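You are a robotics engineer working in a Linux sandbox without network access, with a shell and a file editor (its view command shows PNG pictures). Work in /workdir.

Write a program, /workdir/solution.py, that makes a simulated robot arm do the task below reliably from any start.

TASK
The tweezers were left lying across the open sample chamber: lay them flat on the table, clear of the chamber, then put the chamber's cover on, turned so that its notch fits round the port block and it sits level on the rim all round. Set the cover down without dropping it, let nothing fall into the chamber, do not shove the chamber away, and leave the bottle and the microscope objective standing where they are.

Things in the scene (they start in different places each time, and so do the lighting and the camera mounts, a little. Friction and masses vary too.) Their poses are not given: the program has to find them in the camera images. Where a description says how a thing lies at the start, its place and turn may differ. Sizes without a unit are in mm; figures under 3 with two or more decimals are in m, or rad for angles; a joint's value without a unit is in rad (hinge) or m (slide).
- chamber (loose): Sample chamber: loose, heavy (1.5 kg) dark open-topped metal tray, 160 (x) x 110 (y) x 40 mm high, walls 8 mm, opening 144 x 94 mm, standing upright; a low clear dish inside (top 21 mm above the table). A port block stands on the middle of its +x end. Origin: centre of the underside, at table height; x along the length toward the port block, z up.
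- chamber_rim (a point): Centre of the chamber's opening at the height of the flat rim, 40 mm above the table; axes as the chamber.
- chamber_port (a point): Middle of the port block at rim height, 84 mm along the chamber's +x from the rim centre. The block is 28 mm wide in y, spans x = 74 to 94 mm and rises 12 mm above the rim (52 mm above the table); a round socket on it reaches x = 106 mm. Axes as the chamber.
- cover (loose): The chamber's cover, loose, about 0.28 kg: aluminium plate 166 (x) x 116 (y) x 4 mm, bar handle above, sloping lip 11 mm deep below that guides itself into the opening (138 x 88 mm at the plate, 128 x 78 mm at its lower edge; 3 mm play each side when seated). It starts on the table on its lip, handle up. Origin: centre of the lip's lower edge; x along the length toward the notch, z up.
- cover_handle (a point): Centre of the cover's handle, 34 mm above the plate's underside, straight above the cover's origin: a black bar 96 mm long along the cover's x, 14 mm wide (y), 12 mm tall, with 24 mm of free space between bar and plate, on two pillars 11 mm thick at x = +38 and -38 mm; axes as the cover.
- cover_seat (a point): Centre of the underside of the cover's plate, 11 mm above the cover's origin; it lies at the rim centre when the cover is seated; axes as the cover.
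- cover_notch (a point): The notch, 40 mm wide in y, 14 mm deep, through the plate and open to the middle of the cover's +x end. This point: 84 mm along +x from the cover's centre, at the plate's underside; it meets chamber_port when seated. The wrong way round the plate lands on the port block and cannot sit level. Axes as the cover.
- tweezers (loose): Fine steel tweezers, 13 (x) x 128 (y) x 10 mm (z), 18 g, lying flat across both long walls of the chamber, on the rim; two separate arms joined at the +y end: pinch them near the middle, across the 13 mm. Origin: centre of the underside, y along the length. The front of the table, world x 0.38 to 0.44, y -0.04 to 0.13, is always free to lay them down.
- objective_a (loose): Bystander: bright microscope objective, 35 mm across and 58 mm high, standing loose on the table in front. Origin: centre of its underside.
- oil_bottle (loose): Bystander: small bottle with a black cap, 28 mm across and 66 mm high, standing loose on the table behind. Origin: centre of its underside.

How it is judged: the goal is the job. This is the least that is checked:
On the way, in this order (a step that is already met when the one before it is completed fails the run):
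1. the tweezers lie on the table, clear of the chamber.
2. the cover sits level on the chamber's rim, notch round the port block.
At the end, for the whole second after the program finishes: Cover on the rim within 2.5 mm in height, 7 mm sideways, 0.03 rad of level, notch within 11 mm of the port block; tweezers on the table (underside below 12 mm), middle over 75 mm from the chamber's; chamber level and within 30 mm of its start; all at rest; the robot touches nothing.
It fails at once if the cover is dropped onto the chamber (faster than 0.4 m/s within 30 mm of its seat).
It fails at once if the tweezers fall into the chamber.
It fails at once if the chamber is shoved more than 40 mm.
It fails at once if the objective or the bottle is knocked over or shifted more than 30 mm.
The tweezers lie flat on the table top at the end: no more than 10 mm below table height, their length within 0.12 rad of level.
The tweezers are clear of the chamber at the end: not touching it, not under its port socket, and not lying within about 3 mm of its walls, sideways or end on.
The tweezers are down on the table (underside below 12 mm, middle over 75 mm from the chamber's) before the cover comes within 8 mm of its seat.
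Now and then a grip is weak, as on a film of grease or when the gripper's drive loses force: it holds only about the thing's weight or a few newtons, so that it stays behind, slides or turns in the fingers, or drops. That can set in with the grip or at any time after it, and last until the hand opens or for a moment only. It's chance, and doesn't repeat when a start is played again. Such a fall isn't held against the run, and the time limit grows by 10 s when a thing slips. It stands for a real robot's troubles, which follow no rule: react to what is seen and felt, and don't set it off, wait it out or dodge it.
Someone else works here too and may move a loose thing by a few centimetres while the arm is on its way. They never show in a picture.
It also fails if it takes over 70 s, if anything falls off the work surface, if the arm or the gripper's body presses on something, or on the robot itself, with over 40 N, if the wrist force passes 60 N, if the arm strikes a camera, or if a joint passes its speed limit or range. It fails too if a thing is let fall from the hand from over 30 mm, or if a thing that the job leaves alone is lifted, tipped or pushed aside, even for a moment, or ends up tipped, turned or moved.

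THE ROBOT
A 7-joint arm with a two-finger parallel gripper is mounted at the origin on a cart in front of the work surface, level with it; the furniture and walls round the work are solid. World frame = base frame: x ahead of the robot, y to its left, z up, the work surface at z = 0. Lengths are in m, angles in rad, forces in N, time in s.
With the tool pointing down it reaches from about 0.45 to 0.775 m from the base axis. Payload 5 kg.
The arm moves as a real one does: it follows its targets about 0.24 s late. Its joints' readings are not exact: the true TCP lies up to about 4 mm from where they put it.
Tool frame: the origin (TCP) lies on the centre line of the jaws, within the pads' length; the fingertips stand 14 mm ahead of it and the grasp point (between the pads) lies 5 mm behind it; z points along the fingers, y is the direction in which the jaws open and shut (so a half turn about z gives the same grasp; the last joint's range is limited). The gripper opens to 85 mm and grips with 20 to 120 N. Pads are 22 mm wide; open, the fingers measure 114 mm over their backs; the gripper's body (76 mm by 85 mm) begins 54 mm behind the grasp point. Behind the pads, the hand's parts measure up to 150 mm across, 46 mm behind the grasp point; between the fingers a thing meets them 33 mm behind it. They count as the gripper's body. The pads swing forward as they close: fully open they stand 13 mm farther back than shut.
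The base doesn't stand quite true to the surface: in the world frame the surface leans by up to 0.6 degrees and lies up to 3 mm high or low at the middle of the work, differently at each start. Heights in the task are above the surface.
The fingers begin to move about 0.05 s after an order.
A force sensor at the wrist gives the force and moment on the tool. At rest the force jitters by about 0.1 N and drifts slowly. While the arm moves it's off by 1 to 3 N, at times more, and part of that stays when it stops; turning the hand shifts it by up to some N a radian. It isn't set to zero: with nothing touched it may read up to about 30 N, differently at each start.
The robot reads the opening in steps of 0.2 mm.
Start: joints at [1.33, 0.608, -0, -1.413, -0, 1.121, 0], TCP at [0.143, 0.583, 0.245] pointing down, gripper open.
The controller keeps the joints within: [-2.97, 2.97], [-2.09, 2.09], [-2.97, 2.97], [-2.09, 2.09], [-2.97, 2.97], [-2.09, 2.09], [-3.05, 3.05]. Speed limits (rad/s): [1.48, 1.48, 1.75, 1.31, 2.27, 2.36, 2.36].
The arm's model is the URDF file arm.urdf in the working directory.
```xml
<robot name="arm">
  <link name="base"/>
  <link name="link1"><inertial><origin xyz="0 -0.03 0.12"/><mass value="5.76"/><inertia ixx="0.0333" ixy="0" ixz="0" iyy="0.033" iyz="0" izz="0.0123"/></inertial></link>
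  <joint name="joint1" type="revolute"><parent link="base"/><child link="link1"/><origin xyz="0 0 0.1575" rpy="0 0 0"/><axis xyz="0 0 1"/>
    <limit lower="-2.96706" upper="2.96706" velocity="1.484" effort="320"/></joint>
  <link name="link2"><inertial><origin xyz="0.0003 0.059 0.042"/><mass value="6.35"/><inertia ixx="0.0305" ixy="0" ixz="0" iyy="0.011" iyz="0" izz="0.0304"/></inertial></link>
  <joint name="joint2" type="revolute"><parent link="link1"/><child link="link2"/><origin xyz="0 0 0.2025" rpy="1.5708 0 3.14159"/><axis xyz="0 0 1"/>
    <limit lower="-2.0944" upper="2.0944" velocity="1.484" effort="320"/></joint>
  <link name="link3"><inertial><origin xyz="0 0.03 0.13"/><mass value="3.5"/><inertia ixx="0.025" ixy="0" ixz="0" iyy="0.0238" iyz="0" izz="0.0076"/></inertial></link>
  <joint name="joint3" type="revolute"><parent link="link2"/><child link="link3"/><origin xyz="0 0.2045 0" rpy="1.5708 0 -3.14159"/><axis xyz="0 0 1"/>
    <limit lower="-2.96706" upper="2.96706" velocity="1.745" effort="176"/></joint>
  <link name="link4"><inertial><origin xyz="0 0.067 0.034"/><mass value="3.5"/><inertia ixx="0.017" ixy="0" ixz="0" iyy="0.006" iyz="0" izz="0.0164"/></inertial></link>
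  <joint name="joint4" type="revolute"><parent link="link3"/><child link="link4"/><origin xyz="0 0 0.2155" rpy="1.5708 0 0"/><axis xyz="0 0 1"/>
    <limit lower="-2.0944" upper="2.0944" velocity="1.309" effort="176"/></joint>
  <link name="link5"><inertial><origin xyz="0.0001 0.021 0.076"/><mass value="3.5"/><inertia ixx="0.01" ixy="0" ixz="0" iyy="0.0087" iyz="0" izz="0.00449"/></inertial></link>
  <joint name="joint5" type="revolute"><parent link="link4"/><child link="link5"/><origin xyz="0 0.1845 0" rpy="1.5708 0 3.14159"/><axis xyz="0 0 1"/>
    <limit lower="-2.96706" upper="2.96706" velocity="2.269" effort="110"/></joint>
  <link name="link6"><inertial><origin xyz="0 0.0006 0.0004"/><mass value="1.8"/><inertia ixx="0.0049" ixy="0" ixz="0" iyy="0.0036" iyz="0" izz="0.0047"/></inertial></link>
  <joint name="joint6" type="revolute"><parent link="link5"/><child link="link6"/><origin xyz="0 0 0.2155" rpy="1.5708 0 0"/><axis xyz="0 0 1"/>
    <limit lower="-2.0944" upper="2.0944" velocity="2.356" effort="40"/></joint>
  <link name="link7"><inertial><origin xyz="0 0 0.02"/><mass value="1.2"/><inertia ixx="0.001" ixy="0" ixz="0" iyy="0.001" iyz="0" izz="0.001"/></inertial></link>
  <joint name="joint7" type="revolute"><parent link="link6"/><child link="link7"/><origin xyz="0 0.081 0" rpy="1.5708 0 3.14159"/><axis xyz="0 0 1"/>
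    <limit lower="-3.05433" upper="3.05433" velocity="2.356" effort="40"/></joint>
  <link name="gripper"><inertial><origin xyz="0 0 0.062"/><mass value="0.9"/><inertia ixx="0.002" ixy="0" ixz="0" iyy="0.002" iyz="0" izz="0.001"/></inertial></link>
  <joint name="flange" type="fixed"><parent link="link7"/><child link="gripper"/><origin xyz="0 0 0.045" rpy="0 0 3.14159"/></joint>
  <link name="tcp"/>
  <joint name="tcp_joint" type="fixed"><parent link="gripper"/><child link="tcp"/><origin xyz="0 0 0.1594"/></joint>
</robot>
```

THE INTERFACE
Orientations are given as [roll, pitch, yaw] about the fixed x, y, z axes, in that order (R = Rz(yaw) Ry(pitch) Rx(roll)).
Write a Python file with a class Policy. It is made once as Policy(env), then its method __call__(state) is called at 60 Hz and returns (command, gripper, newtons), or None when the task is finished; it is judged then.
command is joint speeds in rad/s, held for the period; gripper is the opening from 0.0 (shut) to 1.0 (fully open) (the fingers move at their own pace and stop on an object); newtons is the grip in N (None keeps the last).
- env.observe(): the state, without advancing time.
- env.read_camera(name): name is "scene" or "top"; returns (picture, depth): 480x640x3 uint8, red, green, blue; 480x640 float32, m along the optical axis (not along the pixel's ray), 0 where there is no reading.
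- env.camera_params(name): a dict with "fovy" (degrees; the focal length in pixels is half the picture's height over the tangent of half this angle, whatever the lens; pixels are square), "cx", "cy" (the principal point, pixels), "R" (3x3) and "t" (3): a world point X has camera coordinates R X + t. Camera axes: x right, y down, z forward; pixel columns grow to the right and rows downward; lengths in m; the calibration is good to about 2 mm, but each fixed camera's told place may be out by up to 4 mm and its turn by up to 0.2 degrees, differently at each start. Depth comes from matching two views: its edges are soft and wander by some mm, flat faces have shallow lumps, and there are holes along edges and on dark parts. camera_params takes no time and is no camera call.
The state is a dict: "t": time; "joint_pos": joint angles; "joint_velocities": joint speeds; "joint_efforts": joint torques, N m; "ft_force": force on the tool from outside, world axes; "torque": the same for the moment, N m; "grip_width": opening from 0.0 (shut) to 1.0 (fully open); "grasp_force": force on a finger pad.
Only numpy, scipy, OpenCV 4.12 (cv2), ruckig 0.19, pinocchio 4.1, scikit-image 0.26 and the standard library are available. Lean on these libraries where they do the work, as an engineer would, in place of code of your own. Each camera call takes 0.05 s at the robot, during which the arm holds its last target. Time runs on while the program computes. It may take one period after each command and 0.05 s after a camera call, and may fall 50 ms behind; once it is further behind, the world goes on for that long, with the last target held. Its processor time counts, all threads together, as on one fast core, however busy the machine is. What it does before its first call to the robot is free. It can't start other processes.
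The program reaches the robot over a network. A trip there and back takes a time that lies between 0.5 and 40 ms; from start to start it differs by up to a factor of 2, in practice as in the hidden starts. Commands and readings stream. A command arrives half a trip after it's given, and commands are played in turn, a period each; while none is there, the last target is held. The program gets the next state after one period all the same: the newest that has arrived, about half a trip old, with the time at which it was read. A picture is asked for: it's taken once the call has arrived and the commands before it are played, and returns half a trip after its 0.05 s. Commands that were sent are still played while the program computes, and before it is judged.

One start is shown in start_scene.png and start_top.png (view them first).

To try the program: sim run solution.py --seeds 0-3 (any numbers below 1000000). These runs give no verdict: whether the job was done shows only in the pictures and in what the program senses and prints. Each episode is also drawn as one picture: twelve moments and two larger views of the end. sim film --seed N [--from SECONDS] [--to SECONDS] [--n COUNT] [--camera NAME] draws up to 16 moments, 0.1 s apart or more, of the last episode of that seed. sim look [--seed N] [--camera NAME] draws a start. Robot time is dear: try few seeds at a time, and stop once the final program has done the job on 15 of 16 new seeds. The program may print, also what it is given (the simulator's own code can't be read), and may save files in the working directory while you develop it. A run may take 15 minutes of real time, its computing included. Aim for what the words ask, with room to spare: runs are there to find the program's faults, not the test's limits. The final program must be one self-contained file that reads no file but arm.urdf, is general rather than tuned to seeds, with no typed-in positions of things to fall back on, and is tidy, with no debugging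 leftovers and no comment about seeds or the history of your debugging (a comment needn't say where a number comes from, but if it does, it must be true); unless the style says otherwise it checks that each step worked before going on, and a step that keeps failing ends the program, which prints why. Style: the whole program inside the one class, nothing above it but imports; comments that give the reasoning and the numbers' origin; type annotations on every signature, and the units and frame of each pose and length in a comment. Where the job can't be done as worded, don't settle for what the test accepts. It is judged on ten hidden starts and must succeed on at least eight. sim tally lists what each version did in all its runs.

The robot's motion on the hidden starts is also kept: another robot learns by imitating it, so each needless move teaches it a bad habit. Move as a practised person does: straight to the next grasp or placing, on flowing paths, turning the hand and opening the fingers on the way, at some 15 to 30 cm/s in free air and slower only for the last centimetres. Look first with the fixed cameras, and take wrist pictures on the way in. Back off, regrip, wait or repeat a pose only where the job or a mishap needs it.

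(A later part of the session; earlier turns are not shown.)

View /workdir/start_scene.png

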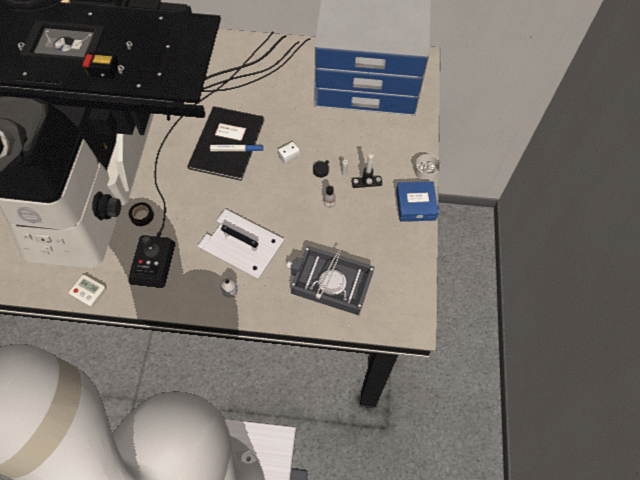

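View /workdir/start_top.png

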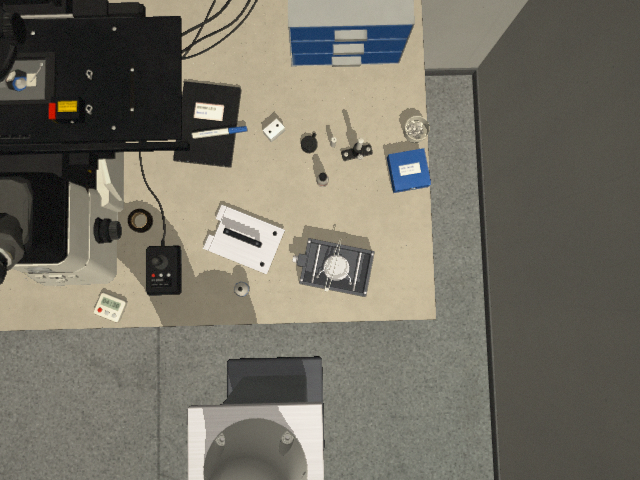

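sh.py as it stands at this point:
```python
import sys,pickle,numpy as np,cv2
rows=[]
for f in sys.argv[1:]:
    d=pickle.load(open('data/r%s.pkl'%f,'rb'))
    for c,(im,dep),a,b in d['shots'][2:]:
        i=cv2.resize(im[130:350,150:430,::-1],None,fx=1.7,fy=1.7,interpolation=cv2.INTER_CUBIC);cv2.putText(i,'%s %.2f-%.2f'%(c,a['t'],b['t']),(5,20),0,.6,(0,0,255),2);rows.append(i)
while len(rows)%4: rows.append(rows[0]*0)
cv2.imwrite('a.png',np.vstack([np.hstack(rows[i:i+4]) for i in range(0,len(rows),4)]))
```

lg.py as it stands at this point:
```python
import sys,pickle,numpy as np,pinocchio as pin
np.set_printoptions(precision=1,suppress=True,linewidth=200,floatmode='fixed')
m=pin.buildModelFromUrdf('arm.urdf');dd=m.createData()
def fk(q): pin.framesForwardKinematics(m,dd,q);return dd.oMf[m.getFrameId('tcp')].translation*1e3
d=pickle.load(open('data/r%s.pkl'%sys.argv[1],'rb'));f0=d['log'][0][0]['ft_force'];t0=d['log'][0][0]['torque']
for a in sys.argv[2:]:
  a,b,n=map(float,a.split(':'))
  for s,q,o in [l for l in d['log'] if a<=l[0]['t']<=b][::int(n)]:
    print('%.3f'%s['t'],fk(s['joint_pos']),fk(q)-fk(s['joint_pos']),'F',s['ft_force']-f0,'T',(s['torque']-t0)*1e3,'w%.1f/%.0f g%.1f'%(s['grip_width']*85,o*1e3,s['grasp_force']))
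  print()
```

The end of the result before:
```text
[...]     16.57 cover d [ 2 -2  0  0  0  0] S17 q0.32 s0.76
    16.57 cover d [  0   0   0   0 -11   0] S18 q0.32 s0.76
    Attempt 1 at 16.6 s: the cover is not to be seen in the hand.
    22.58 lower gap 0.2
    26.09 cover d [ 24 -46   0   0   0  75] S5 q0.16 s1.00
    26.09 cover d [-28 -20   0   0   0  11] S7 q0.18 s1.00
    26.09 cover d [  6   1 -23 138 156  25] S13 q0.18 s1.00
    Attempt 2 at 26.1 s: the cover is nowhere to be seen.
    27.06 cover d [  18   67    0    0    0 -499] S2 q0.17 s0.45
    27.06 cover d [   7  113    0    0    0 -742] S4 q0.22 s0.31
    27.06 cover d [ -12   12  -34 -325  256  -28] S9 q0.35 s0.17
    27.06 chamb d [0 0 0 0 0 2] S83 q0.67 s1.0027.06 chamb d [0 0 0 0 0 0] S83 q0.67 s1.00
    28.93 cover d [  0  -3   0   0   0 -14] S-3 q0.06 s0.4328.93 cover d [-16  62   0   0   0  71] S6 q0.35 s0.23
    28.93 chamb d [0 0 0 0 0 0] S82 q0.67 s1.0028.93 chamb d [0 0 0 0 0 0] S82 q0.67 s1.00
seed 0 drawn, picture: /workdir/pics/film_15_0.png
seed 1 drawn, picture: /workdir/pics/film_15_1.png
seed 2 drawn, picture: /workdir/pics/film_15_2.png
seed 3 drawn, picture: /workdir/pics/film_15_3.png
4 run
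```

View /workdir/pics/film_15_3.png

```bash
cd /workdir; python sh.py 1329176 1339196 1352439; python lg.py 1329176 8.1:8.5:1 16.3:17:2; sim film --seed 3 --from 10.5 --to 18 --n 4 --camera scene
```

View /workdir/a.png

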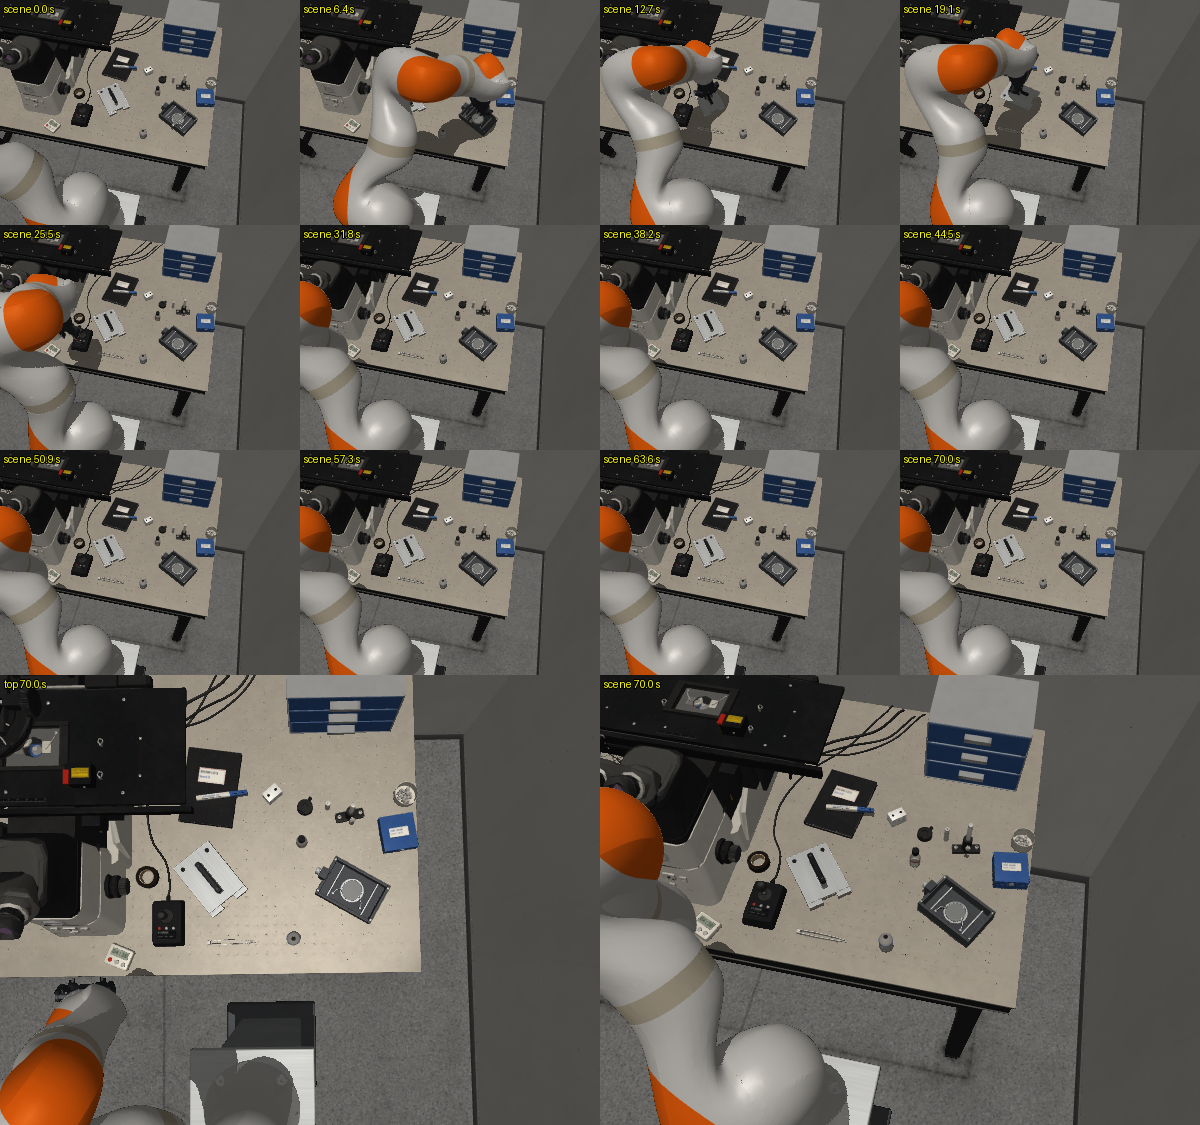

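```text
8.100 [422.0  50.0  17.3] [ 0.0  0.0 -1.7] F [-0.7  0.5 -0.0] T [73.8 19.3  0.6] w11.0/0 g27.8
8.117 [422.0  50.0  17.2] [ 0.0 -0.0 -1.7] F [-1.0  0.3 -0.1] T [69.6 12.4  4.5] w11.0/0 g27.8
8.133 [422.0  50.0  17.1] [ 0.0  0.0 -1.7] F [-0.9  0.2  0.6] T [73.0 38.0 12.2] w11.0/0 g28.4
8.150 [422.0  50.0  17.0] [ 0.0  0.0 -0.0] F [-2.5  0.0 10.2] T [ 17.2 416.1   6.1] w11.0/0 g33.5
8.167 [422.0  50.0  16.9] [-0.0 -0.0  0.1] F [-4.2 -0.5 19.6] T [-74.8 827.7  19.4] w11.0/0 g38.6
8.183 [422.0  50.0  16.9] [-0.0 -0.0  0.1] F [-5.6 -0.9 27.1] T [-144.8 1166.0   17.1] w11.0/0 g42.7
8.200 [422.0  50.0  16.8] [-0.0  0.0  0.1] F [-6.9 -1.1 33.6] T [-184.0 1464.2   27.2] w11.0/0 g46.3
8.217 [422.0  50.0  16.8] [-0.0 -0.0  0.2] F [-8.3 -1.4 40.2] T [-233.9 1758.3   17.8] w11.0/0 g49.9
8.233 [422.1  50.0  16.8] [-0.1 -0.0  0.2] F [-9.4 -1.6 46.2] T [-287.5 2017.6   16.2] w11.0/0 g53.2
8.250 [422.1  50.0  16.8] [-0.1 -0.0  0.2] F [-10.1  -1.9  48.0] T [-322.3 2161.4   20.6] w11.0/25 g54.2
8.267 [422.0  50.0  16.8] [-0.1  0.0  0.2] F [-10.0  -1.6  45.9] T [-312.2 2124.4   10.6] w11.0/25 g53.1
8.283 [422.1  50.0  16.8] [-0.1 -0.0  0.2] F [-9.5 -1.6 42.9] T [-289.6 2025.6   17.0] w11.0/25 g51.4
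8.300 [422.0  50.0  16.8] [-0.0  0.0  0.2] F [-8.9 -1.5 39.7] T [-272.3 1916.3   21.9] w11.0/25 g49.7
8.317 [422.0  50.0  16.9] [-0.1  0.0  0.1] F [-8.5 -1.5 36.8] T [-279.0 1823.4   14.3] w11.0/25 g48.0
8.333 [422.0  50.0  16.8] [-0.0 -0.0  0.1] F [-8.1 -1.8 34.0] T [-268.0 1735.4   21.1] w11.0/25 g46.5
8.350 [422.0  50.0  16.8] [-0.1  0.0  0.1] F [ 0.4  0.5 13.0] T [ 286.5 -585.6   -1.1] w12.4/25 g9.1
8.367 [422.3  50.0  16.9] [-0.3  0.0  0.1] F [7.3 0.4 8.0] T [  166.7 -1471.5    -0.5] w14.5/25 g3.6
8.383 [422.5  49.9  16.9] [-0.5  0.1  0.1] F [4.8 0.2 5.2] T [   82.0 -1032.5    -5.1] w17.0/25 g2.6
8.400 [422.6  49.9  16.9] [-0.6  0.1  0.1] F [ 1.3 -0.1  2.4] T [  63.3 -394.4    6.5] w19.4/25 g1.0
8.417 [422.5  49.9  16.9] [-0.5  0.1  0.1] F [-0.8  0.2  0.5] T [72.1 -3.9 10.9] w21.9/25 g0.1
8.433 [422.3  50.0  16.8] [-0.3  0.0  0.2] F [-1.4  0.1 -0.1] T [68.0 45.3  8.1] w24.0/25 g0.0
8.450 [422.2  50.0  16.8] [-0.2  0.0  0.3] F [-1.4  0.3  0.2] T [79.4 40.0  3.6] w24.7/25 g0.0
8.467 [422.1  50.0  16.8] [-0.1 -0.0  0.5] F [-1.4  0.2  0.1] T [70.3 28.0  6.5] w24.9/25 g0.0
8.483 [422.0  50.0  16.8] [-0.0  0.0  0.8] F [-1.1  0.2  0.1] T [69.5 40.0 13.8] w25.1/25 g0.0
8.500 [422.0  50.0  16.8] [-0.0 -0.0  1.2] F [-0.9  0.3 -0.1] T [66.3 28.2  6.6] w25.1/25 g0.0

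16.308 [568.5 -80.3  72.9] [ 0.1 -0.0 -2.8] F [ 3.1 -3.0 -2.2] T [-172.4   96.6   60.8] w13.5/0 g27.5
16.342 [568.5 -80.3  72.6] [ 0.1 -0.0 -2.8] F [ 3.2 -2.9 -2.2] T [-177.5   96.4   61.0] w13.5/0 g27.5
16.375 [568.5 -80.3  72.2] [ 0.1 -0.0 -2.8] F [ 2.9 -3.0 -2.3] T [-177.2   98.2   60.4] w13.5/0 g27.5
16.408 [568.5 -80.3  71.9] [ 0.1 -0.0 -2.8] F [ 3.0 -2.9 -2.2] T [-186.2   95.9   60.3] w13.5/0 g27.5
16.442 [568.5 -80.3  71.5] [ 0.1 -0.0 -2.8] F [ 2.9 -3.0 -2.3] T [-179.7   92.8   56.0] w13.5/0 g27.5
16.475 [568.5 -80.3  71.2] [ 0.1 -0.0 -2.8] F [ 3.2 -2.6 -1.9] T [-180.7  111.7   56.4] w13.5/0 g27.5
16.508 [568.5 -80.3  70.9] [ 0.1 -0.0 -2.8] F [ 3.5 -2.7 -1.2] T [-156.4  137.7   53.8] w13.5/0 g27.6
16.542 [568.5 -80.3  70.6] [ 0.1 -0.0 -2.8] F [ 3.6 -2.8 -0.3] T [-141.4  185.7   54.4] w13.5/0 g27.7
16.575 [568.6 -80.3  70.3] [ 0.0 -0.0 -2.8] F [ 3.8 -2.6  0.7] T [-137.4  216.4   48.8] w13.5/0 g27.9
16.608 [568.6 -80.3  70.1] [-0.0  0.0  0.1] F [-1.4 -1.9 20.3] T [   2.9 1273.8   44.9] w13.5/0 g30.4
16.642 [568.7 -80.4  70.0] [-0.1  0.0  0.1] F [-3.1 -1.3 29.2] T [  88.9 1561.8   45.4] w13.5/0 g31.5
16.675 [568.8 -80.4  69.9] [-0.2  0.1  0.2] F [-4.7 -1.1 38.0] T [ 146.3 1889.4   51.2] w13.5/0 g32.7
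16.708 [568.9 -80.4  69.9] [-0.3  0.1  0.2] F [-4.1 -1.1 35.9] T [ 138.8 1801.0   51.8] w13.5/45 g32.5
16.742 [568.9 -80.4  70.0] [-0.3  0.1  0.2] F [-3.3 -1.5 30.9] T [  83.1 1623.3   53.4] w13.5/45 g31.9
16.775 [568.8 -80.4  70.0] [-0.3  0.1  0.1] F [-2.4 -1.8 26.4] T [  -0.7 1439.5   52.6] w13.5/45 g31.3
16.808 [568.8 -80.4  69.8] [-0.2  0.1  0.3] F [ 3.2 -2.5 -0.3] T [-186.8   94.8   57.5] w17.0/45 g0.0
16.842 [568.7 -80.4  69.7] [-0.1  0.0  0.5] F [ 3.3 -2.6 -0.3] T [-185.0  104.7   59.0] w21.7/45 g0.0
16.875 [568.6 -80.3  69.7] [-0.0 -0.0  0.6] F [ 3.3 -2.6 -0.1] T [-175.2   93.0   52.9] w26.6/45 g0.0
16.908 [568.6 -80.4  69.7] [0.0 0.0 1.0] F [ 3.4 -2.8  0.1] T [-189.5   92.1   58.5] w31.5/45 g0.0
16.942 [568.6 -80.3  69.8] [-0.0 -0.0  1.9] F [ 3.1 -2.8  0.1] T [-186.9   84.5   56.8] w36.6/45 g0.0
16.975 [568.6 -80.3  69.9] [ 0.0 -0.0  3.6] F [ 3.2 -2.8  0.1] T [-188.9   94.8   58.8] w41.5/45 g0.0

picture: /workdir/pics/part_0_3.png
```

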